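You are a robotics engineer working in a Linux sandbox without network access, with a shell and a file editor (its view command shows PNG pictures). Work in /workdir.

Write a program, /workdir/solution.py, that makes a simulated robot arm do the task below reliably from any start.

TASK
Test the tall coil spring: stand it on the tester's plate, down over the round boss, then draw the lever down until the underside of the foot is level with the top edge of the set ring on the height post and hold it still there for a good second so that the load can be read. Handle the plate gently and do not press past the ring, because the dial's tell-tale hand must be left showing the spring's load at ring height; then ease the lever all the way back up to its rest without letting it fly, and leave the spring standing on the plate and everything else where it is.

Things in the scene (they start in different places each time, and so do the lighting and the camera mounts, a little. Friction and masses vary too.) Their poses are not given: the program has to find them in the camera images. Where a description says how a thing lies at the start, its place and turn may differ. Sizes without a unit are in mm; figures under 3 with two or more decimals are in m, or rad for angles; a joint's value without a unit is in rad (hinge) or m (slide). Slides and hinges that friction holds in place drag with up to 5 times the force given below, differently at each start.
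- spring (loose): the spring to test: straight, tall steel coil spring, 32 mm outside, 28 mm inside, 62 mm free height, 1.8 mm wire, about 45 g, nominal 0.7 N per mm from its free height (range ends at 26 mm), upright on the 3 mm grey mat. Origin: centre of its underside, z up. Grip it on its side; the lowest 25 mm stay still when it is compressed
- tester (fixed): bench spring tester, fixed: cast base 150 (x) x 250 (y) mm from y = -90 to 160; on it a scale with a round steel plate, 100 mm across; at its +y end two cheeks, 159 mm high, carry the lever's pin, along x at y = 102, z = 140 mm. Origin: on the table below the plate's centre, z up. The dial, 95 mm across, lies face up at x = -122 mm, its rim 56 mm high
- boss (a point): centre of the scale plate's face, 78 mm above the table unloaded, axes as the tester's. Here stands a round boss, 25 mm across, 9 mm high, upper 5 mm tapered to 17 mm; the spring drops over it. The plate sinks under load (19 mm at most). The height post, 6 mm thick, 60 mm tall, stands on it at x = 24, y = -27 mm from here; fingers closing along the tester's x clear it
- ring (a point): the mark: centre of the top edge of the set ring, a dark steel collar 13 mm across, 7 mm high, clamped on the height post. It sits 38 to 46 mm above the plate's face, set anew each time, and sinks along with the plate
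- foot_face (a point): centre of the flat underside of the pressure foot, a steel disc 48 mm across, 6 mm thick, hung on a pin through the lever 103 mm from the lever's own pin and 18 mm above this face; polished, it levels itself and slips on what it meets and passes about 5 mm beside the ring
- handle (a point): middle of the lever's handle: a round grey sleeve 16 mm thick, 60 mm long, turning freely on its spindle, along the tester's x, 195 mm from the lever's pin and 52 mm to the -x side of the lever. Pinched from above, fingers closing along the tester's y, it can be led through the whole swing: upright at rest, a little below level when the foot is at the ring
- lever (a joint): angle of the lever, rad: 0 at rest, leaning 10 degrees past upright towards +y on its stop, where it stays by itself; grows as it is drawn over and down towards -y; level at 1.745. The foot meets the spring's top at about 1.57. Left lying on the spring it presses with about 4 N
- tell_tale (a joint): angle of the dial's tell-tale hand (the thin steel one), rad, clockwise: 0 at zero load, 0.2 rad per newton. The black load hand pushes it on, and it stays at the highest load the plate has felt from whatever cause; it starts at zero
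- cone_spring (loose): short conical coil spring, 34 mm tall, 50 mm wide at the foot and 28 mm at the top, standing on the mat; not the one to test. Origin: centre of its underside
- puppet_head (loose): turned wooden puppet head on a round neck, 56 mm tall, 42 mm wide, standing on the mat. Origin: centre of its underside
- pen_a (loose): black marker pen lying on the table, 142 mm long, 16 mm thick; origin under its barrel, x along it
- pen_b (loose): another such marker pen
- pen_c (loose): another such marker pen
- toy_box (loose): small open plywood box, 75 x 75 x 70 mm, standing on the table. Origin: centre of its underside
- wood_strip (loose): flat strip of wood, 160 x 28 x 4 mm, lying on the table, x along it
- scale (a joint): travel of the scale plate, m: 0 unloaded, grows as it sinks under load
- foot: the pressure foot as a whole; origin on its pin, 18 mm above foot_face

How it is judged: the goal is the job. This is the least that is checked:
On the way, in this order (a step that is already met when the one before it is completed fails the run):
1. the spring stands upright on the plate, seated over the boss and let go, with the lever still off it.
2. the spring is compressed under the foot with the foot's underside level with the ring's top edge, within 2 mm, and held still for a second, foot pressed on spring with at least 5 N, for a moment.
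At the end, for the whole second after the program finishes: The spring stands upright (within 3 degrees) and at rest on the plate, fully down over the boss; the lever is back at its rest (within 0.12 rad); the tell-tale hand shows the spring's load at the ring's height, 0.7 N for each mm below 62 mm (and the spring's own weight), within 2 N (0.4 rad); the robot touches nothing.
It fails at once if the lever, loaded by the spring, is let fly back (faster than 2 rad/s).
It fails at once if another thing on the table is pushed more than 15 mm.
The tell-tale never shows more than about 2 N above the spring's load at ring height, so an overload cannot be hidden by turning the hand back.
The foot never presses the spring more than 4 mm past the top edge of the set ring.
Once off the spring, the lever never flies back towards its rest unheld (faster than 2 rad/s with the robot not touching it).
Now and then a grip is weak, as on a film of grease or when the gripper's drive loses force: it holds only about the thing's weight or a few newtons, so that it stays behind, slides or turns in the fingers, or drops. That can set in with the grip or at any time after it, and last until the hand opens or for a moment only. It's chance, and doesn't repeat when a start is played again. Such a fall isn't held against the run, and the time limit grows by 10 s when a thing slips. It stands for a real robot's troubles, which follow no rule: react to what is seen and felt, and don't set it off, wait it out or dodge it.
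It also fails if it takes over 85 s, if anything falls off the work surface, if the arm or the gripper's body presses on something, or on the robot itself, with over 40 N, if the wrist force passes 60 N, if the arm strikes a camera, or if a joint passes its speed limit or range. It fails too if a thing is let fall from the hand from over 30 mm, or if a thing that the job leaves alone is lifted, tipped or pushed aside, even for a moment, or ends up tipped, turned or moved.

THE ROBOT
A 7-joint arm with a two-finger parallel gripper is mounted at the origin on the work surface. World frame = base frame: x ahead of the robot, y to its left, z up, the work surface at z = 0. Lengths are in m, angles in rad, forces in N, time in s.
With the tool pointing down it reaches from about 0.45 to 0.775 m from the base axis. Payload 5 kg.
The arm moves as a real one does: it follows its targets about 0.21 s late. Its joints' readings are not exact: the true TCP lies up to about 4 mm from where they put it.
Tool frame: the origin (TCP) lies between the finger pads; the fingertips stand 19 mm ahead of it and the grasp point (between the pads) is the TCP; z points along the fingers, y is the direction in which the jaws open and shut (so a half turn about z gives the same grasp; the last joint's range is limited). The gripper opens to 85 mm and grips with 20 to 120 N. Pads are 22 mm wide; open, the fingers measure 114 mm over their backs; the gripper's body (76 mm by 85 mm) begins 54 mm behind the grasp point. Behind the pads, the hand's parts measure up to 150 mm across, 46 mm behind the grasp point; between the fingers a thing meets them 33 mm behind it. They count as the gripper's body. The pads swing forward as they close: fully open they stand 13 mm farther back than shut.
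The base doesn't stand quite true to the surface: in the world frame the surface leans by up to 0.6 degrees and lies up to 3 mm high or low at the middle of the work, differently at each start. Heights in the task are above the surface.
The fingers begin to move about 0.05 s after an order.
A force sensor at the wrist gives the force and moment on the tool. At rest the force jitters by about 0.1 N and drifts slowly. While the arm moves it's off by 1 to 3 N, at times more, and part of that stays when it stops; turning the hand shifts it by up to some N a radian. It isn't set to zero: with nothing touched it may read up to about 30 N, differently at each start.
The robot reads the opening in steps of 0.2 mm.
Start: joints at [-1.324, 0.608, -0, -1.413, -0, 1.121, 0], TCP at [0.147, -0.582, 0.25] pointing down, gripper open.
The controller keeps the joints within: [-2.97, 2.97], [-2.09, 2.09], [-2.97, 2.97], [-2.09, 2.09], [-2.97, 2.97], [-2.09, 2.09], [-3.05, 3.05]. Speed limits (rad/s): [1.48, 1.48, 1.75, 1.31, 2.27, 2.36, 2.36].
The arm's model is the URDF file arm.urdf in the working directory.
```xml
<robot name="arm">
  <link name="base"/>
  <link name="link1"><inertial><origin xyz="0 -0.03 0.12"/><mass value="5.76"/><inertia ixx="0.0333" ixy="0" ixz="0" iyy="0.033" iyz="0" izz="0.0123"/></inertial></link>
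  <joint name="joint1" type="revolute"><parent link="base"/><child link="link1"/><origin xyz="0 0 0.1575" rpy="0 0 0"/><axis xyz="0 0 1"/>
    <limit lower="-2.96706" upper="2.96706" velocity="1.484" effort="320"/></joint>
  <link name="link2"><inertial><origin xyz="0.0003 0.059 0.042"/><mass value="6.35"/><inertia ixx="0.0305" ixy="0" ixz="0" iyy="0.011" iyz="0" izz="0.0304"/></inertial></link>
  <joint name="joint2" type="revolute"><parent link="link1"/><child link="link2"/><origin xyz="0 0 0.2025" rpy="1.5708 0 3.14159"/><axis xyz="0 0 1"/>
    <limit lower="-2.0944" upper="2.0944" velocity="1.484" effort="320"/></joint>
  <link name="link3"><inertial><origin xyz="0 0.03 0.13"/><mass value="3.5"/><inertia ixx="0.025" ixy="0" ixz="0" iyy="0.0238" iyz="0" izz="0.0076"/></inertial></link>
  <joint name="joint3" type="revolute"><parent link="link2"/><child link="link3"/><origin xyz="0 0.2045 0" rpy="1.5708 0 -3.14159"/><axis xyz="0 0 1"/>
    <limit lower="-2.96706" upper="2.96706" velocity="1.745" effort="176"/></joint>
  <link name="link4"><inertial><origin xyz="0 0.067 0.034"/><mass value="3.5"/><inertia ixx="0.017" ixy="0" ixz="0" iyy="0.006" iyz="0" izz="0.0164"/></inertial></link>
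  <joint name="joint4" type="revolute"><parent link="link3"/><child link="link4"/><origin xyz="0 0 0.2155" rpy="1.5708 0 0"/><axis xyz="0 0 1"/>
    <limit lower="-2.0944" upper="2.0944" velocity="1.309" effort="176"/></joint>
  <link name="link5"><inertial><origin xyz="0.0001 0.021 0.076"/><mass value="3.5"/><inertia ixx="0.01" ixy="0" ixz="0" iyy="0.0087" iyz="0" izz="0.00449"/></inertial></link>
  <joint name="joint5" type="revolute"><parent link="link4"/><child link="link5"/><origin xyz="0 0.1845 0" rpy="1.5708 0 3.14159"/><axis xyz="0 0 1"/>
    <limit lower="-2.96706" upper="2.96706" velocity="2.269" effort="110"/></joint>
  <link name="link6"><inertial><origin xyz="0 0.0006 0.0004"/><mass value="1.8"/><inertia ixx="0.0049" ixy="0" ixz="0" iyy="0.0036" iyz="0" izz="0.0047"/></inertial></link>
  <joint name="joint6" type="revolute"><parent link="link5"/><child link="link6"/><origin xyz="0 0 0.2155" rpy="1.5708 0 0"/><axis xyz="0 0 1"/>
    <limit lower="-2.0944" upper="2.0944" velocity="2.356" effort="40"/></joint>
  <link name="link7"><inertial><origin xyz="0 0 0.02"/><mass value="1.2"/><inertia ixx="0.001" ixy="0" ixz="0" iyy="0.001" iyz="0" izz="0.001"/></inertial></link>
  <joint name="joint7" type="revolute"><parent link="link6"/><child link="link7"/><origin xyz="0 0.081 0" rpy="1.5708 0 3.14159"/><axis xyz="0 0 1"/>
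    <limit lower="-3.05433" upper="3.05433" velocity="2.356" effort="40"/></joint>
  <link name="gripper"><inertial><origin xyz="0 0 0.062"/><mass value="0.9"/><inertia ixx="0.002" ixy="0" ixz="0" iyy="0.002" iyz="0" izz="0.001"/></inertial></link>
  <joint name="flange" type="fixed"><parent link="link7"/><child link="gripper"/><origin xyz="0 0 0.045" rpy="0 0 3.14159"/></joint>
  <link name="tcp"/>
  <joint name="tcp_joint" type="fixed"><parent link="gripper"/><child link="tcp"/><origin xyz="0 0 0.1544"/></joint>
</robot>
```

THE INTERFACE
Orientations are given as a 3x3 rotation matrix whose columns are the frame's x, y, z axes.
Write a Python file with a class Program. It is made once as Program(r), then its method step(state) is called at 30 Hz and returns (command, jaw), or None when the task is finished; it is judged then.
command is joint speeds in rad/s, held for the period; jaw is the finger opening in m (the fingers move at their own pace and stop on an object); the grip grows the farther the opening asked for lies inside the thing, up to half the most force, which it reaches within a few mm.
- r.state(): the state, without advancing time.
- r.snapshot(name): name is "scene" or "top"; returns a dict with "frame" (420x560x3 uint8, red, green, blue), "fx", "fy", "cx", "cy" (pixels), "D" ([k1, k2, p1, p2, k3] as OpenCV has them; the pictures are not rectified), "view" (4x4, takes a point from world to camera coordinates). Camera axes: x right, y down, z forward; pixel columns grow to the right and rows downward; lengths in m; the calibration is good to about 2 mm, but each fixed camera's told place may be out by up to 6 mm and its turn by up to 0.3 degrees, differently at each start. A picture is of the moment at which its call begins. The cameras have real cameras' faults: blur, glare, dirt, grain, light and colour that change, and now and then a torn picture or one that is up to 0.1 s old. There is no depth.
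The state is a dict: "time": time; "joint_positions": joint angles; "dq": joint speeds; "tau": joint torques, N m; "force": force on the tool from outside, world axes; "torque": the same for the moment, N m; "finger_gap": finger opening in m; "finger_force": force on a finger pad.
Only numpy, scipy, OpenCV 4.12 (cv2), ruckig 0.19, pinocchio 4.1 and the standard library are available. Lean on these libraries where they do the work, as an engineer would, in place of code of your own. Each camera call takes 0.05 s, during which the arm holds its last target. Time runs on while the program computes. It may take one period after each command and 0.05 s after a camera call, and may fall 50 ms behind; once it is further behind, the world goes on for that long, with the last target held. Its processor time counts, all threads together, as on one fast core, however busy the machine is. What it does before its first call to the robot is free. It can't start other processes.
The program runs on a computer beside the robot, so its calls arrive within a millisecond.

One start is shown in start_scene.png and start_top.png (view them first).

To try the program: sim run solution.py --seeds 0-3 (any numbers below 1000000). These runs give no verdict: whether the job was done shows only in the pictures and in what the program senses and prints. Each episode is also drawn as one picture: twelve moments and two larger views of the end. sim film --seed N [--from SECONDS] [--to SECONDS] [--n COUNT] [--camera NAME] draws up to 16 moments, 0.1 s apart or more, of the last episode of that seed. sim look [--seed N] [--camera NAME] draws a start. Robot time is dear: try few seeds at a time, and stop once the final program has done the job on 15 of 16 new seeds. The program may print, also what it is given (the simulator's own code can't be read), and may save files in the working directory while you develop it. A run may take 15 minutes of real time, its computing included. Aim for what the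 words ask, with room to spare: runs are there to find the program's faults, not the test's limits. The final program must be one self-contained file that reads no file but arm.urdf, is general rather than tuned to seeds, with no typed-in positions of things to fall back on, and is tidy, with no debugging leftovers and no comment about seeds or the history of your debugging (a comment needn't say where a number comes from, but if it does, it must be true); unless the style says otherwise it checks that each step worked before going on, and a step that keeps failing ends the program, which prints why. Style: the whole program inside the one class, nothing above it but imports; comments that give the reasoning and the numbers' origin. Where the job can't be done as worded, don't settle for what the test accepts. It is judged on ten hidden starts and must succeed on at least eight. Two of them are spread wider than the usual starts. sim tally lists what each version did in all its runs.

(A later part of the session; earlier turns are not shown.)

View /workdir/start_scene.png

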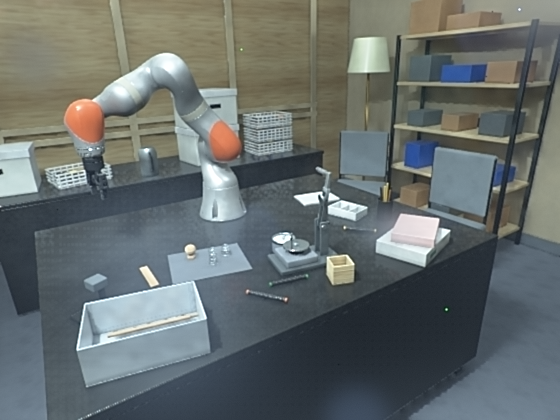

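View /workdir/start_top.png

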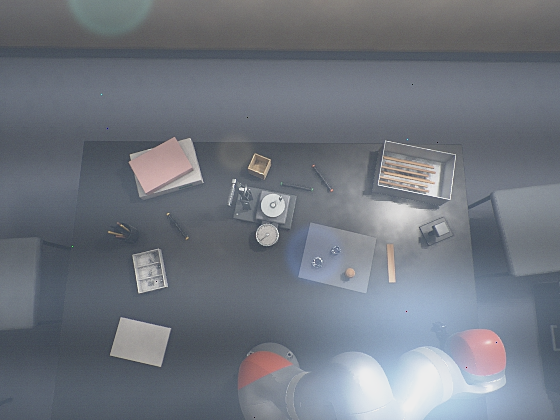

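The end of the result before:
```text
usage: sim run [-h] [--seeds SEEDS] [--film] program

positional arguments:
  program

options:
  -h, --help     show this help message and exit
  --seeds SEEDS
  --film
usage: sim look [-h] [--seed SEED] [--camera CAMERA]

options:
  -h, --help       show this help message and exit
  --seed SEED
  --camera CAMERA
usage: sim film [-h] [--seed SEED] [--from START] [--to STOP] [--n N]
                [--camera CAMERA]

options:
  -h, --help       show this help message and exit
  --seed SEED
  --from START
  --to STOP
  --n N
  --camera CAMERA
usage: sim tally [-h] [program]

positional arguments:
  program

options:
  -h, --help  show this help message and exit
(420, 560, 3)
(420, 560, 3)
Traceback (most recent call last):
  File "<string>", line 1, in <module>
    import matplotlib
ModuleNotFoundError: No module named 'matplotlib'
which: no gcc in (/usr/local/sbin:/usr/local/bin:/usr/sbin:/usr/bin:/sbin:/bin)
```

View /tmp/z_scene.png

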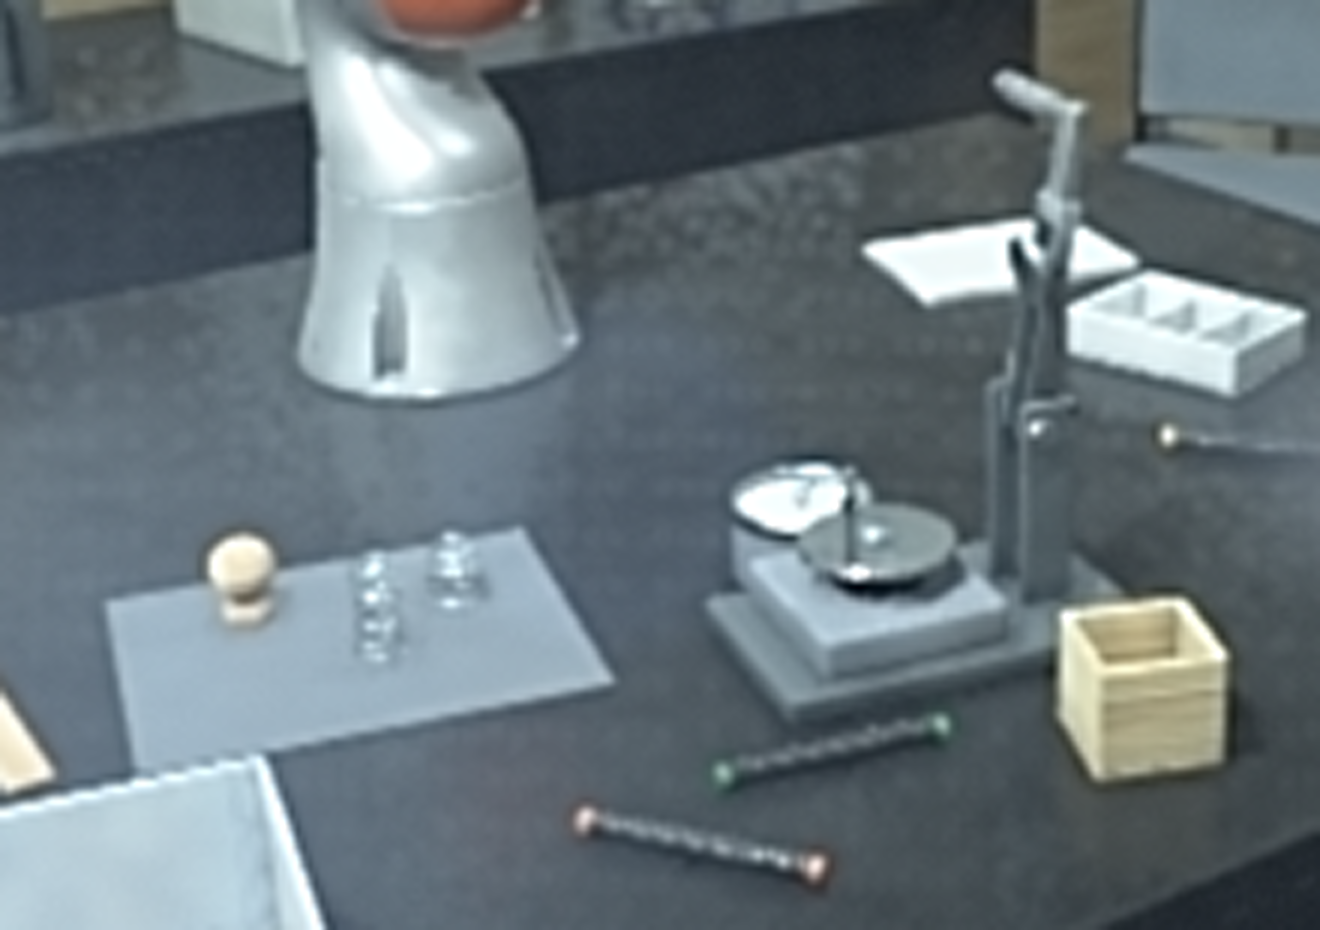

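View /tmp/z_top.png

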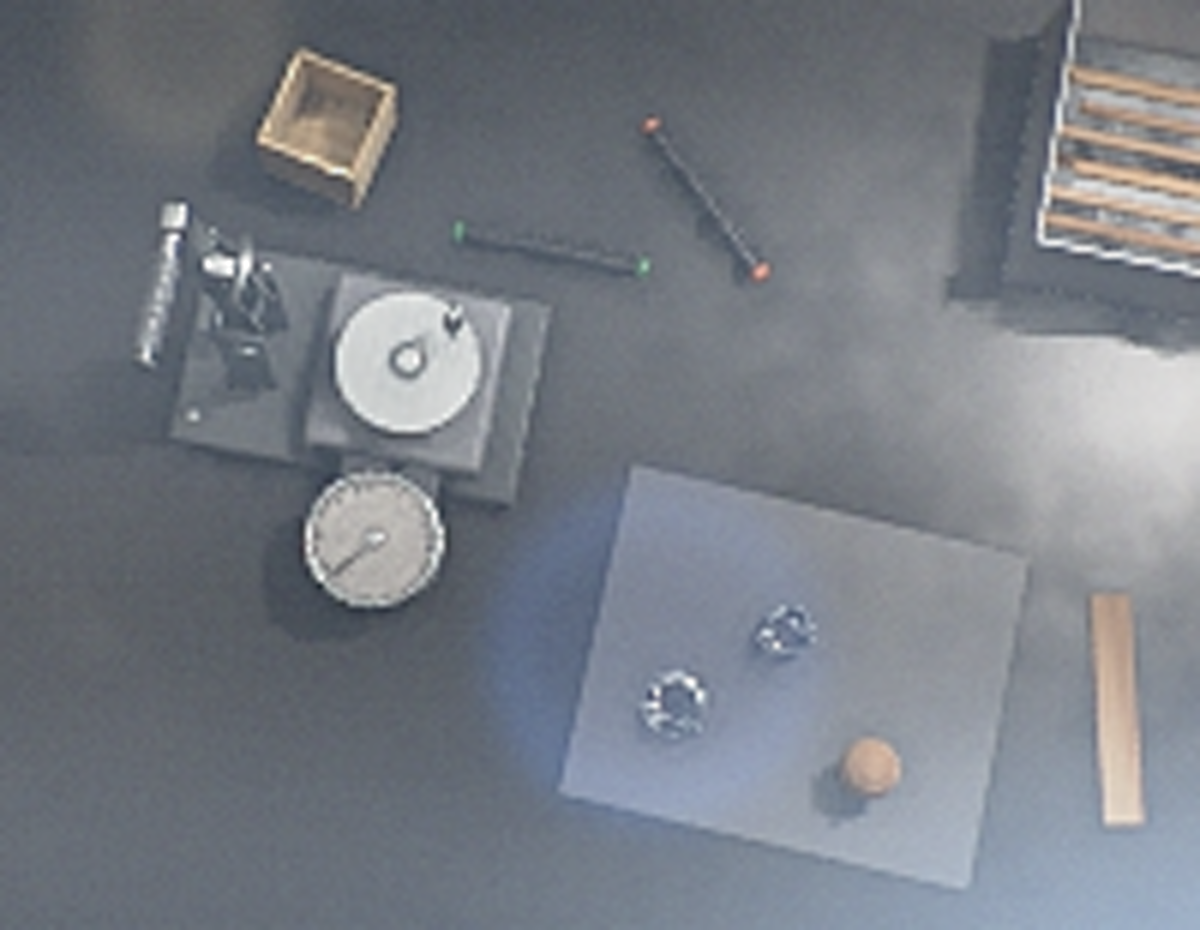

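```bash
cd /workdir; mkdir -p dev/data; cat > dev/collect.py <<'E'
import numpy as np, pickle, time, os
class Program:
    def __init__(s,r):
        s.r=r
    def step(s,st):
        d={'state':st,'top':[],'scene':[]}
        for i in range(5):
            for c in('top','scene'): d[c].append(s.r.snapshot(c))
        n=len(os.listdir('dev/data'))
        fn='dev/data/s_%d.pkl'%(time.time()*1000)
        pickle.dump(d,open(fn,'wb'))
        np.set_printoptions(precision=4,suppress=True)
        print(fn,st)
        for c in('top','scene'):
            x=d[c][0]; print(c,{k:v for k,v in x.items() if k!='frame'}, np.linalg.inv(x['view'])[:3,3])
        return None
E
time sim run dev/collect.py --seeds 0-1; ls pics; sim look --seed 1; sim look --seed 1 --camera foo
```

```text
seed 0: ran (1.8 s)
  peaks (forces smoothed over 0.04 s; joint_speed as a share of its limit): {'wrist_N': 0.03, 'joint_speed': 0.0}
  printed:
    dev/data/s_1799214482615.pkl {'time': 0.0, 'joint_positions': array([-1.324 ,  0.6078,  0.    , -1.4132,  0.    ,  1.1206,  0.    ]), 'dq': array([-0.0033, -0.0012, -0.0023, -0.    ,  0.0012,  0.005 ,  0.0007]), 'tau': array([ -0.066 , -58.1825,  -0.4955,  23.9649,  -0.6464,  -0.0215,
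             0.0067]), 'force': array([  4.4836,   8.5473, -14.3122]), 'torque': array([ 0.2938, -0.0159,  0.0808]), 'finger_force': 0.0, 'finger_gap': 0.085444}
    top {'fx': 403.18833333333333, 'fy': 403.18833333333333, 'cx': 279.5, 'cy': 209.5, 'D': array([-0.,  0.,  0.,  0.,  0.]), 'view': array([[-0.0201, -0.9998, -0.0078, -0.0373],
           [-0.9748,  0.0213, -0.2221,  0.6456],
           [ 0.2222,  0.0032, -0.975 ,  1.5869],
           [ 0.    ,  0.    ,  0.    ,  1.    ]])} [ 0.276  -0.0561  1.6903]
    scene {'fx': 381.5233333333333, 'fy': 381.5233333333333, 'cx': 279.5, 'cy': 209.5, 'D': array([-0.05,  0.06,  0.  ,  0.  ,  0.  ]), 'view': array([[ 0.5383,  0.8427,  0.0085, -0.297 ],
           [ 0.3087, -0.1878, -0.9324, -0.0046],
           [-0.7842,  0.5045, -0.3613,  1.9771],
           [ 0.    ,  0.    ,  0.    ,  1.    ]])} [ 1.7117 -0.7481  0.7125]
seed 1: ran (1.8 s)
  peaks (forces smoothed over 0.04 s; joint_speed as a share of its limit): {'wrist_N': 0.02, 'joint_speed': 0.0}
  printed:
    dev/data/s_1799214482929.pkl {'time': 0.0, 'joint_positions': array([-1.324 ,  0.6078,  0.    , -1.4132,  0.    ,  1.1206, -0.    ]), 'dq': array([-0.0022, -0.0002,  0.0029,  0.0023,  0.0024,  0.0027,  0.0014]), 'tau': array([  0.4822, -58.3098,  -0.234 ,  23.9188,  -0.6155,  -0.0083,
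             0.0066]), 'force': array([ 1.2534, -8.1985, -3.692 ]), 'torque': array([ 0.0233, -0.0159,  0.0277]), 'finger_force': 0.0, 'finger_gap': 0.085444}
    top {'fx': 403.18833333333333, 'fy': 403.18833333333333, 'cx': 279.5, 'cy': 209.5, 'D': array([-0.,  0.,  0.,  0.,  0.]), 'view': array([[-0.0342, -0.9994, -0.009 , -0.0105],
           [-0.975 ,  0.0354, -0.2195,  0.6425],
           [ 0.2197,  0.0013, -0.9756,  1.6098],
           [ 0.    ,  0.    ,  0.    ,  1.    ]])} [ 0.2724 -0.0352  1.7114]
    scene {'fx': 381.5233333333333, 'fy': 381.5233333333333, 'cx': 279.5, 'cy': 209.5, 'D': array([-0.05,  0.06,  0.  ,  0.  ,  0.  ]), 'view': array([[ 0.5506,  0.8348,  0.004 , -0.311 ],
           [ 0.2821, -0.1816, -0.942 ,  0.0038],
           [-0.7856,  0.5198, -0.3355,  1.9726],
           [ 0.    ,  0.    ,  0.    ,  1.    ]])} [ 1.7199 -0.7652  0.6666]
2 run
picture: /workdir/pics/look_1.png

real	0m11.195s
user	0m0.050s
sys	0m0.004s
refused: cameras: scene, top
```

```bash
cd /workdir; ls pics; python3 -c "
import cv2;print(cv2.imread('pics/look_1.png').shape)"; sim tally
```

View /workdir/pics/look_1.png

```text
look_1.png
(420, 560, 3)
version 1, dev/collect.py: 2 runs, on seeds 0-1; peak wrist force 0 N, highest fall 0 mm, largest shift of a thing to be left alone 0 mm
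The program as it stands hasn't run.
```

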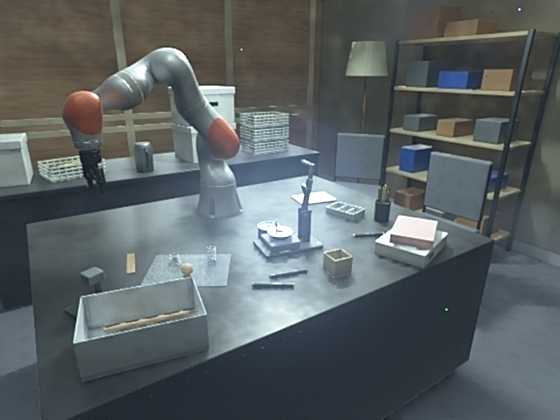

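```bash
cd /workdir; mkdir -p dev/look; for s in $(seq 0 15); do for c in top scene; do sim look --seed $s --camera $c >/dev/null; cp pics/look_$s*.png /tmp/ ; f=$(ls -t pics/look_* | head -1); cp $f dev/look/${c}_$s.png; done; done; ls pics | head; python3 -c "
import cv2,numpy as np
for n,(x0,y0,x1,y1) in dict(scene=(130,150,380,310),top=(180,140,430,320)).items():
    ims=[cv2.resize(cv2.imread(f'dev/look/{n}_{s}.png')[y0:y1,x0:x1],None,fx=2,fy=2,interpolation=cv2.INTER_CUBIC) for s in range(16)]
    cv2.imwrite(f'/tmp/m_{n}.png',np.vstack([np.hstack(ims[i*4:i*4+4]) for i in range(4)]))
"
```

View /tmp/m_top.png

View /tmp/m_scene.png

```text
look_1.png
look_10.png
look_11.png
look_12.png
look_13.png
look_14.png
look_15.png
look_16.png
look_17.png
look_18.png
cp: cannot stat 'pics/look_0*.png': No such file or directory
cp: cannot stat 'pics/look_0*.png': No such file or directory
cp: cannot stat 'pics/look_2*.png': No such file or directory
cp: cannot stat 'pics/look_2*.png': No such file or directory
```

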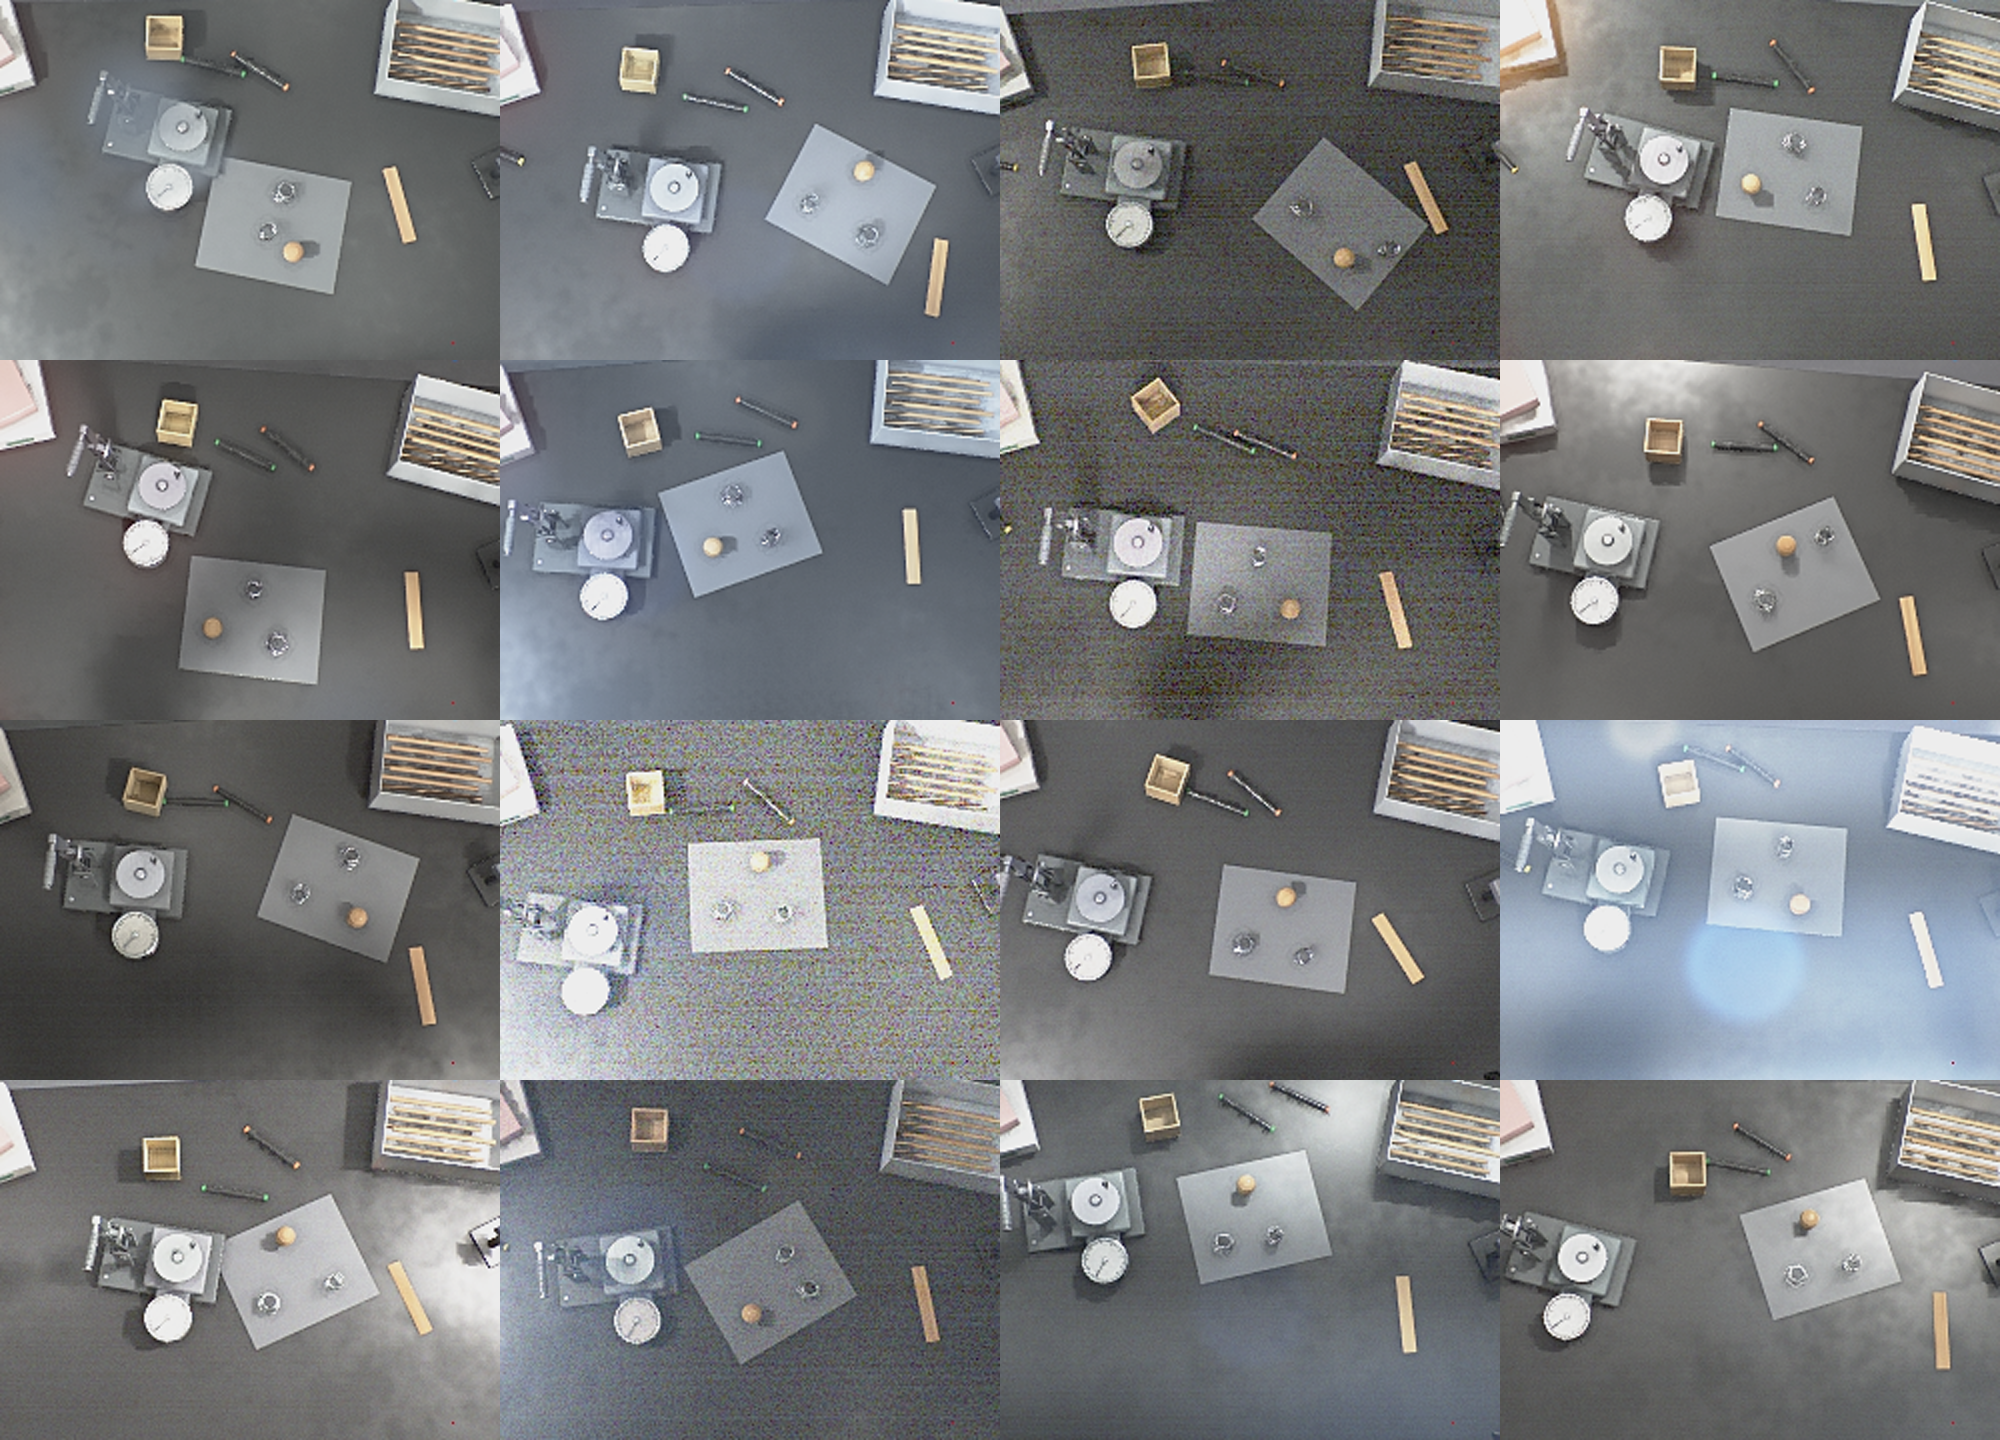

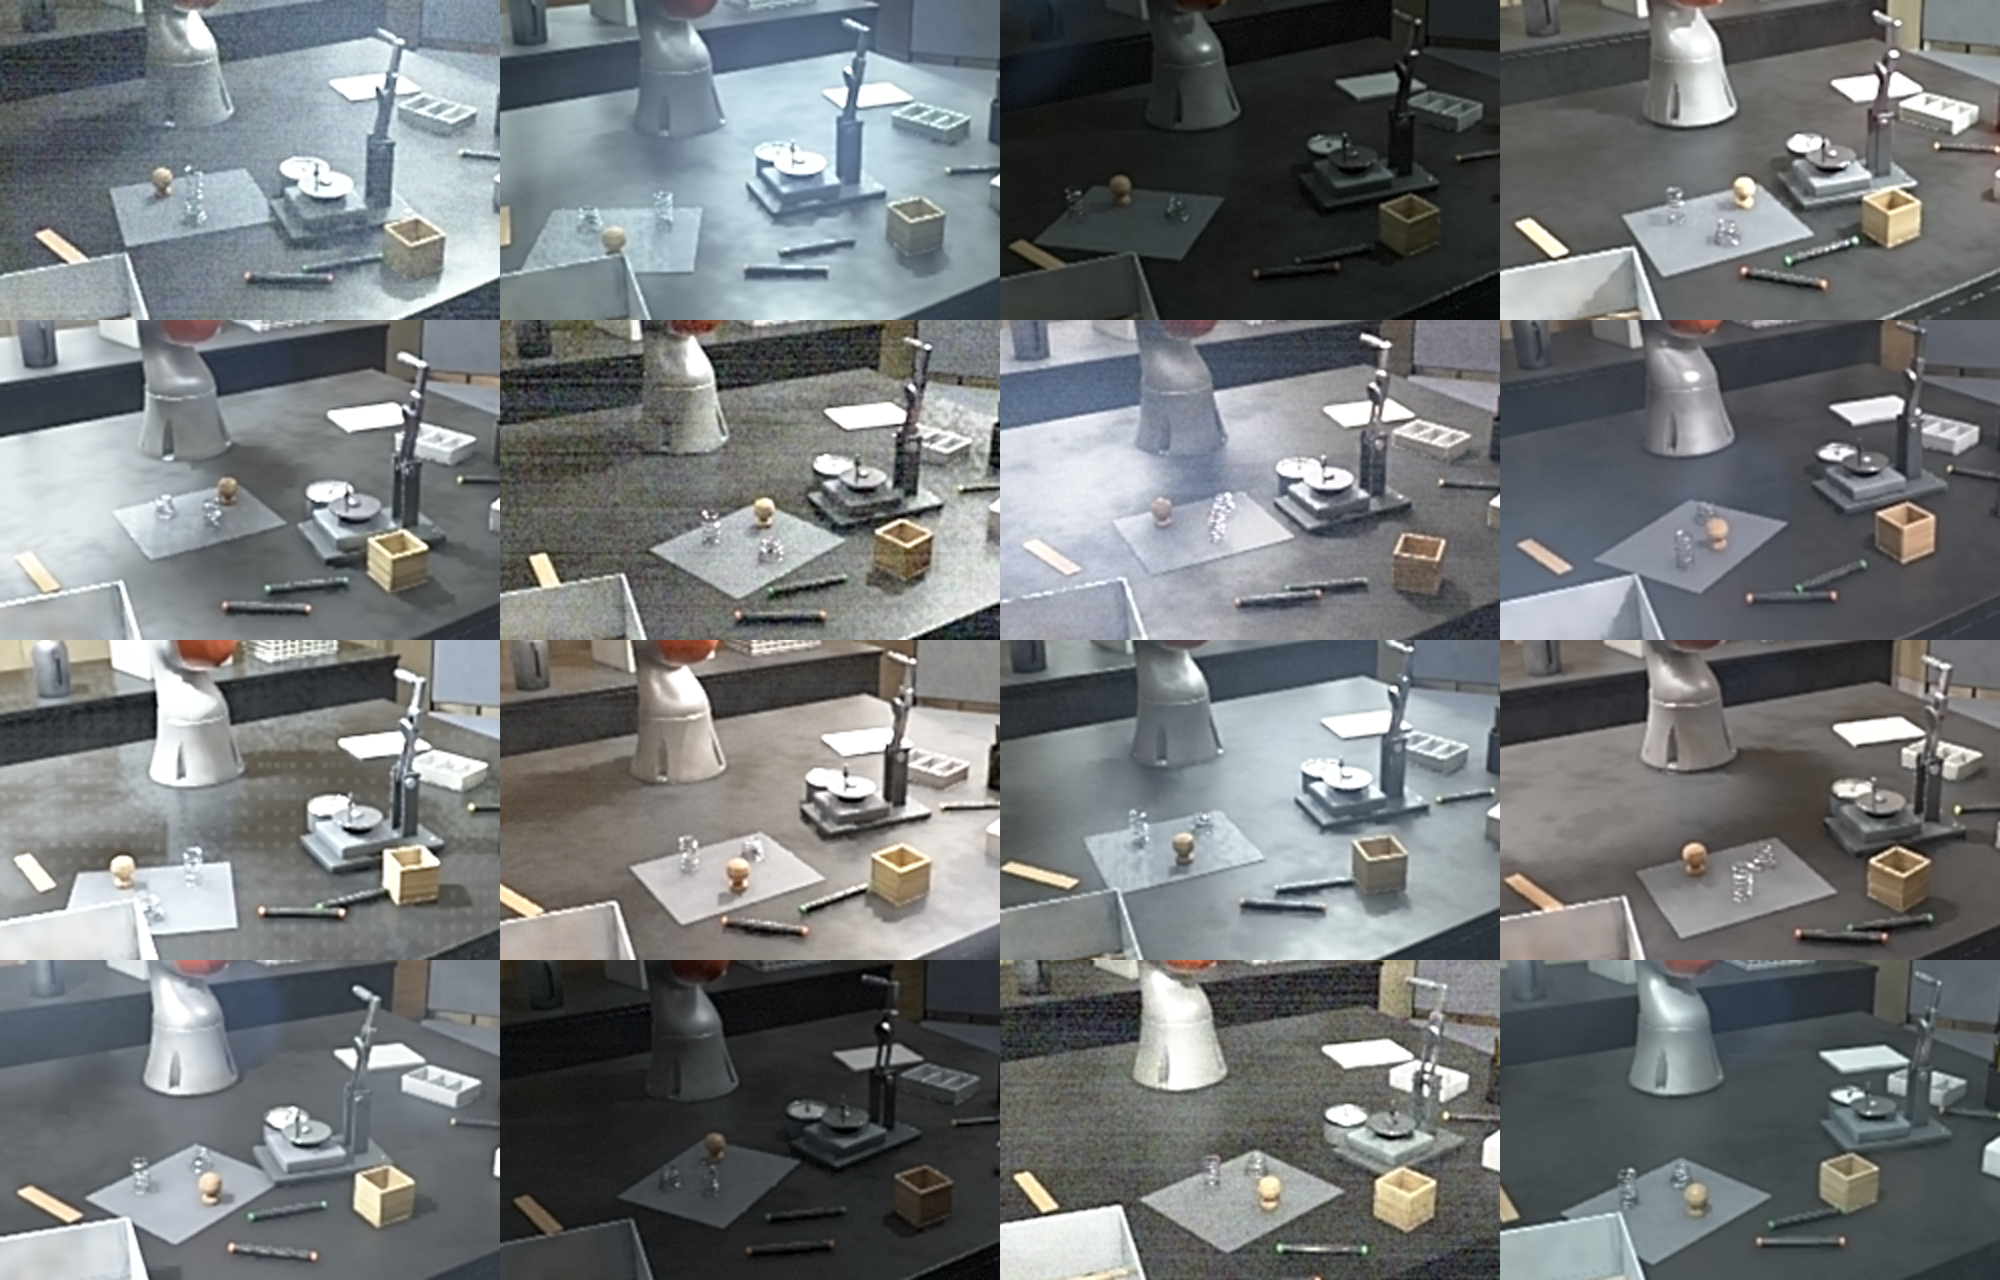

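```bash
cd /workdir; rm dev/data/*; cat > dev/collect.py <<'E'
import numpy as np, pickle, time, os
class Program:
    def __init__(s,r):
        s.r=r
    def step(s,st):
        d={'state':st,'top':[],'scene':[]}
        for i in range(8):
            for c in('top','scene'): d[c].append(s.r.snapshot(c))
        fn='dev/data/s_%d.pkl'%(time.time()*1e6)
        pickle.dump(d,open(fn,'wb'))
        print(fn)
        return None
E
cat > dev/rename.py <<'E'
import sys,re,os
seed=None
for l in sys.stdin:
    m=re.match(r'seed (\d+):',l)
    if m: seed=int(m.group(1))
    m=re.search(r'(dev/data/s_\d+\.pkl)',l)
    if m: os.rename(m.group(1),f'dev/data/{seed}.pkl')
E
for r in 0-7 8-15 16-23; do sim run dev/collect.py --seeds $r | tee /tmp/o.txt | python3 dev/rename.py; done; tail -5 /tmp/o.txt; ls dev/data
python3 -c "
import pickle,cv2,numpy as np
rows=[]
for s in (6,9,11):
    d=pickle.load(open(f'dev/data/{s}.pkl','rb'))
    for n,(x0,y0,x1,y1) in dict(top=(180,160,400,300),scene=(140,160,360,300)).items():
        F=np.array([x['frame'] for x in d[n]])
        print(s,n,F.mean((1,2,3)).round(1))
        ims=[F[0],F[1],F.mean(0).astype('uint8')]
        rows.append(np.hstack([cv2.resize(i[y0:y1,x0:x1,::-1],None,fx=3,fy=3,interpolation=cv2.INTER_CUBIC) for i in ims]))
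cv2.imwrite('/tmp/a.png',np.vstack(rows[:4]))
"
```

View /tmp/a.png

```text
seed 23: ran (2.1 s)
  peaks (forces smoothed over 0.04 s; joint_speed as a share of its limit): {'wrist_N': 0.04, 'joint_speed': 0.0}
  printed:
    dev/data/s_1799214794746128.pkl
8 run
0.pkl
1.pkl
10.pkl
11.pkl
12.pkl
13.pkl
14.pkl
15.pkl
16.pkl
17.pkl
18.pkl
19.pkl
2.pkl
20.pkl
21.pkl
22.pkl
23.pkl
3.pkl
4.pkl
5.pkl
6.pkl
7.pkl
8.pkl
9.pkl
6 top [117.9 118.8 117.5 117.5 117.5 111.6 114.3 115.7]
6 scene [115.6 113.5 111.4 118.5 115.8 115.9 115.6 115.3]
9 top [170.7 171.1 170.9 175.8 171.4 172.2 176.2 170.7]
9 scene [116.  116.1 116.  115.8 112.  116.5 114.5 119. ]
11 top [189.  188.9 188.5 188.3 206.6 187.8 178.7 188.7]
11 scene [101.  101.  100.1 100.8  99.1 102.6  99.3 101. ]
```

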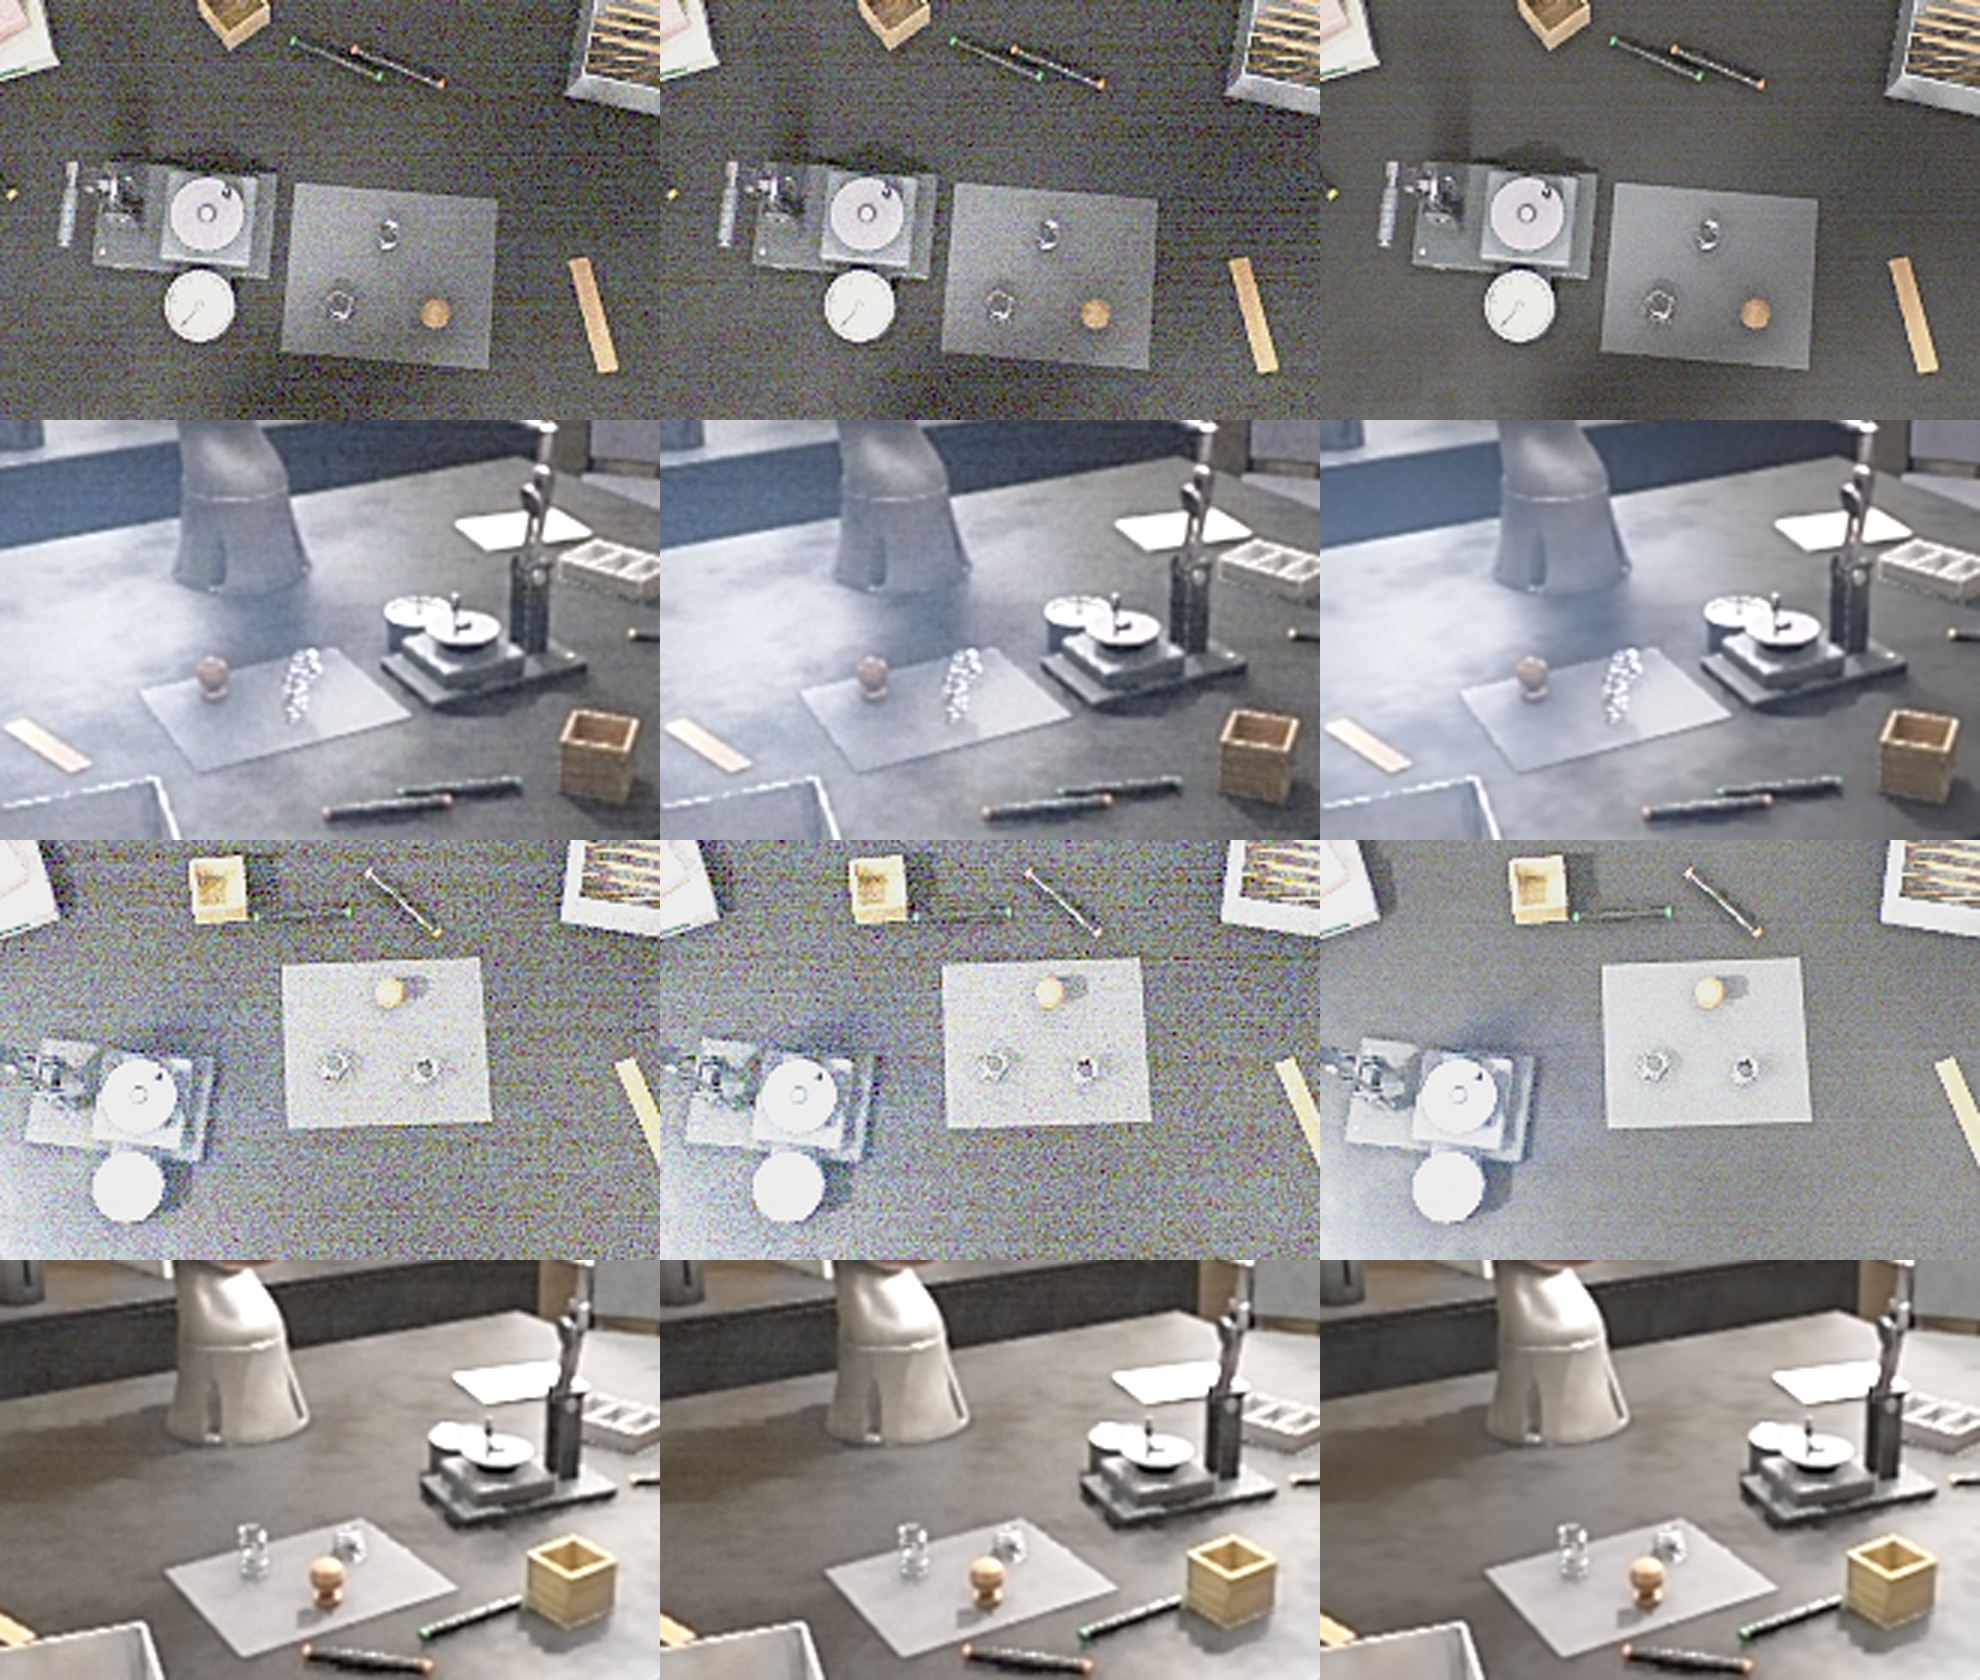

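```bash
cd /workdir; cat > dev/vis.py <<'E'
import numpy as np, cv2, pickle, time
from scipy import ndimage, optimize
def load(s):
    d=pickle.load(open(f'/workdir/dev/data/{s}.pkl','rb'))
    return {n:merge(d[n]) for n in('top','scene')}
def merge(sh):
    F=np.array([x['frame'] for x in sh],np.float32)
    c=dict(sh[0]); c['rgb']=F.mean(0); c['grey']=c['rgb'].mean(2); c['F']=F
    return c
def proj(c,P):
    P=np.asarray(P,float); X=P@c['view'][:3,:3].T+c['view'][:3,3]
    x=X[...,0]/X[...,2]; y=X[...,1]/X[...,2]; r=x*x+y*y; k1,k2,p1,p2,k3=c['D']
    g=1+r*(k1+r*(k2+r*k3))
    return np.stack([c['fx']*(x*g+2*p1*x*y+p2*(r+2*x*x))+c['cx'],c['fy']*(y*g+p1*(r+2*y*y)+2*p2*x*y)+c['cy']],-1)
def plan(c,img,z,xs,ys,yaw=0,o=(0,0)):
    X,Y=np.meshgrid(xs,ys,indexing='ij'); cs,sn=np.cos(yaw),np.sin(yaw)
    uv=proj(c,np.stack([o[0]+cs*X-sn*Y,o[1]+sn*X+cs*Y,np.full_like(X,z)],-1)).astype(np.float32)
    return cv2.remap(img,uv[...,0],uv[...,1],cv2.INTER_CUBIC,borderMode=cv2.BORDER_REPLICATE)
def circ(c,z,R,xs,ys,st):
    g=plan(c,c['grey'],z,xs,ys); g=cv2.GaussianBlur(g,(0,0),0.7)
    gx,gy=np.gradient(g); m=np.hypot(gx,gy); w=1/(m+3)
    a=(gx*gx-gy*gy)*w/(m+1e-6); b=2*gx*gy*w/(m+1e-6)
    n=int(R/st)+4; X,Y=np.mgrid[-n:n+1,-n:n+1]*st; r=np.hypot(X,Y); k=np.exp(-.5*((r-R)/0.0025)**2); k/=k.sum(); t=np.arctan2(Y,X)
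    return cv2.filter2D(a,-1,(k*np.cos(2*t)).astype('f4'))+cv2.filter2D(b,-1,(k*np.sin(2*t)).astype('f4'))
def coarse(c):
    st=0.003; xs=np.arange(0.25,0.95,st); ys=np.arange(-0.55,0.55,st)
    P=circ(c,0.078,0.05,xs,ys,st); D=circ(c,0.056,0.046,xs,ys,st)
    best=[]
    for yaw in np.radians(np.arange(-70,71,2)):
        M=np.float32([[1,0,-0.122*np.sin(yaw)/st],[0,1,-0.122*np.cos(yaw)/st]])
        S=P+cv2.warpAffine(D,M,D.shape[::-1],flags=cv2.INTER_LINEAR|cv2.WARP_INVERSE_MAP)
        i,j=np.unravel_index(S.argmax(),S.shape); best.append((S[i,j],xs[i],ys[j],yaw,P[i,j]))
    return max(best)
if __name__=='__main__':
    tiles=[];acc=0
    for s in range(24):
        C=load(s); t=time.process_time(); b=coarse(C['top']); print(s,np.round(b,3),round(np.degrees(b[3])),time.process_time()-t)
        xs=np.arange(0.1,-0.19,-0.001); ys=np.arange(0.22,-0.12,-0.001)
        tiles.append(plan(C['top'],C['top']['rgb'],0.078,xs,ys,b[3],b[1:3])[...,::-1].clip(0,255).astype('u1'))
    cv2.imwrite('/tmp/a.png',np.vstack([np.hstack(tiles[i*6:i*6+6]) for i in range(4)]))
E
python3 dev/vis.py
```

View /tmp/a.png

```text
0 [ 1.334  0.67  -0.016 -0.244  0.596] -14 0.06750392900000013
1 [ 1.542  0.541  0.023 -0.175  0.715] -10 0.05766411299999996
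2 [ 1.337  0.604  0.08  -0.209  0.629] -12 0.05863149099999987
3 [ 1.452  0.574  0.047 -0.175  0.712] -10 0.058938464999999995
4 [ 1.41   0.667  0.05  -0.209  0.644] -12 0.05768699200000005
5 [ 1.46   0.574  0.143 -0.175  0.705] -10 0.06121342299999988
6 [ 1.529  0.556  0.071 -0.07   0.755] -4 0.057697064999999936
7 [ 1.522  0.541  0.155 -0.14   0.749] -8 0.05660623099999995
8 [ 1.488  0.619  0.065 -0.14   0.785] -8 0.05872495100000008
9 [ 1.252  0.514  0.182 -0.14   0.578] -8 0.05960118599999986
10 [ 1.492  0.535  0.149 -0.175  0.725] -10 0.05747731200000006
11 [ 1.473  0.607  0.137 -0.175  0.67 ] -10 0.05881941700000004
12 [ 1.452  0.565  0.005 -0.209  0.703] -12 0.05956134000000013
13 [1.423 0.553 0.107 0.14  0.751] 8 0.06533924299999994
14 [1.512 0.655 0.17  0.175 0.749] 10 0.08128666600000001
15 [ 1.536  0.538  0.215 -0.244  0.822] -14 0.08714743900000022
16 [1.477 0.541 0.074 0.    0.698] 0 0.08685817600000023
17 [ 1.382  0.58   0.17  -0.07   0.647] -4 0.07902209299999985
18 [ 1.231  0.619  0.086 -0.209  0.491] -12 0.08425424700000006
19 [1.498 0.619 0.125 0.175 0.735] 10 0.0659087089999999
20 [1.499 0.652 0.023 0.    0.717] 0 0.09772353899999997
21 [ 1.482  0.616  0.077 -0.209  0.748] -12 0.08197260600000034
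22 [1.52  0.604 0.191 0.07  0.764] 4 0.07976627800000013
23 [ 1.506  0.541  0.086 -0.175  0.802] -10 0.0814182080000001
```

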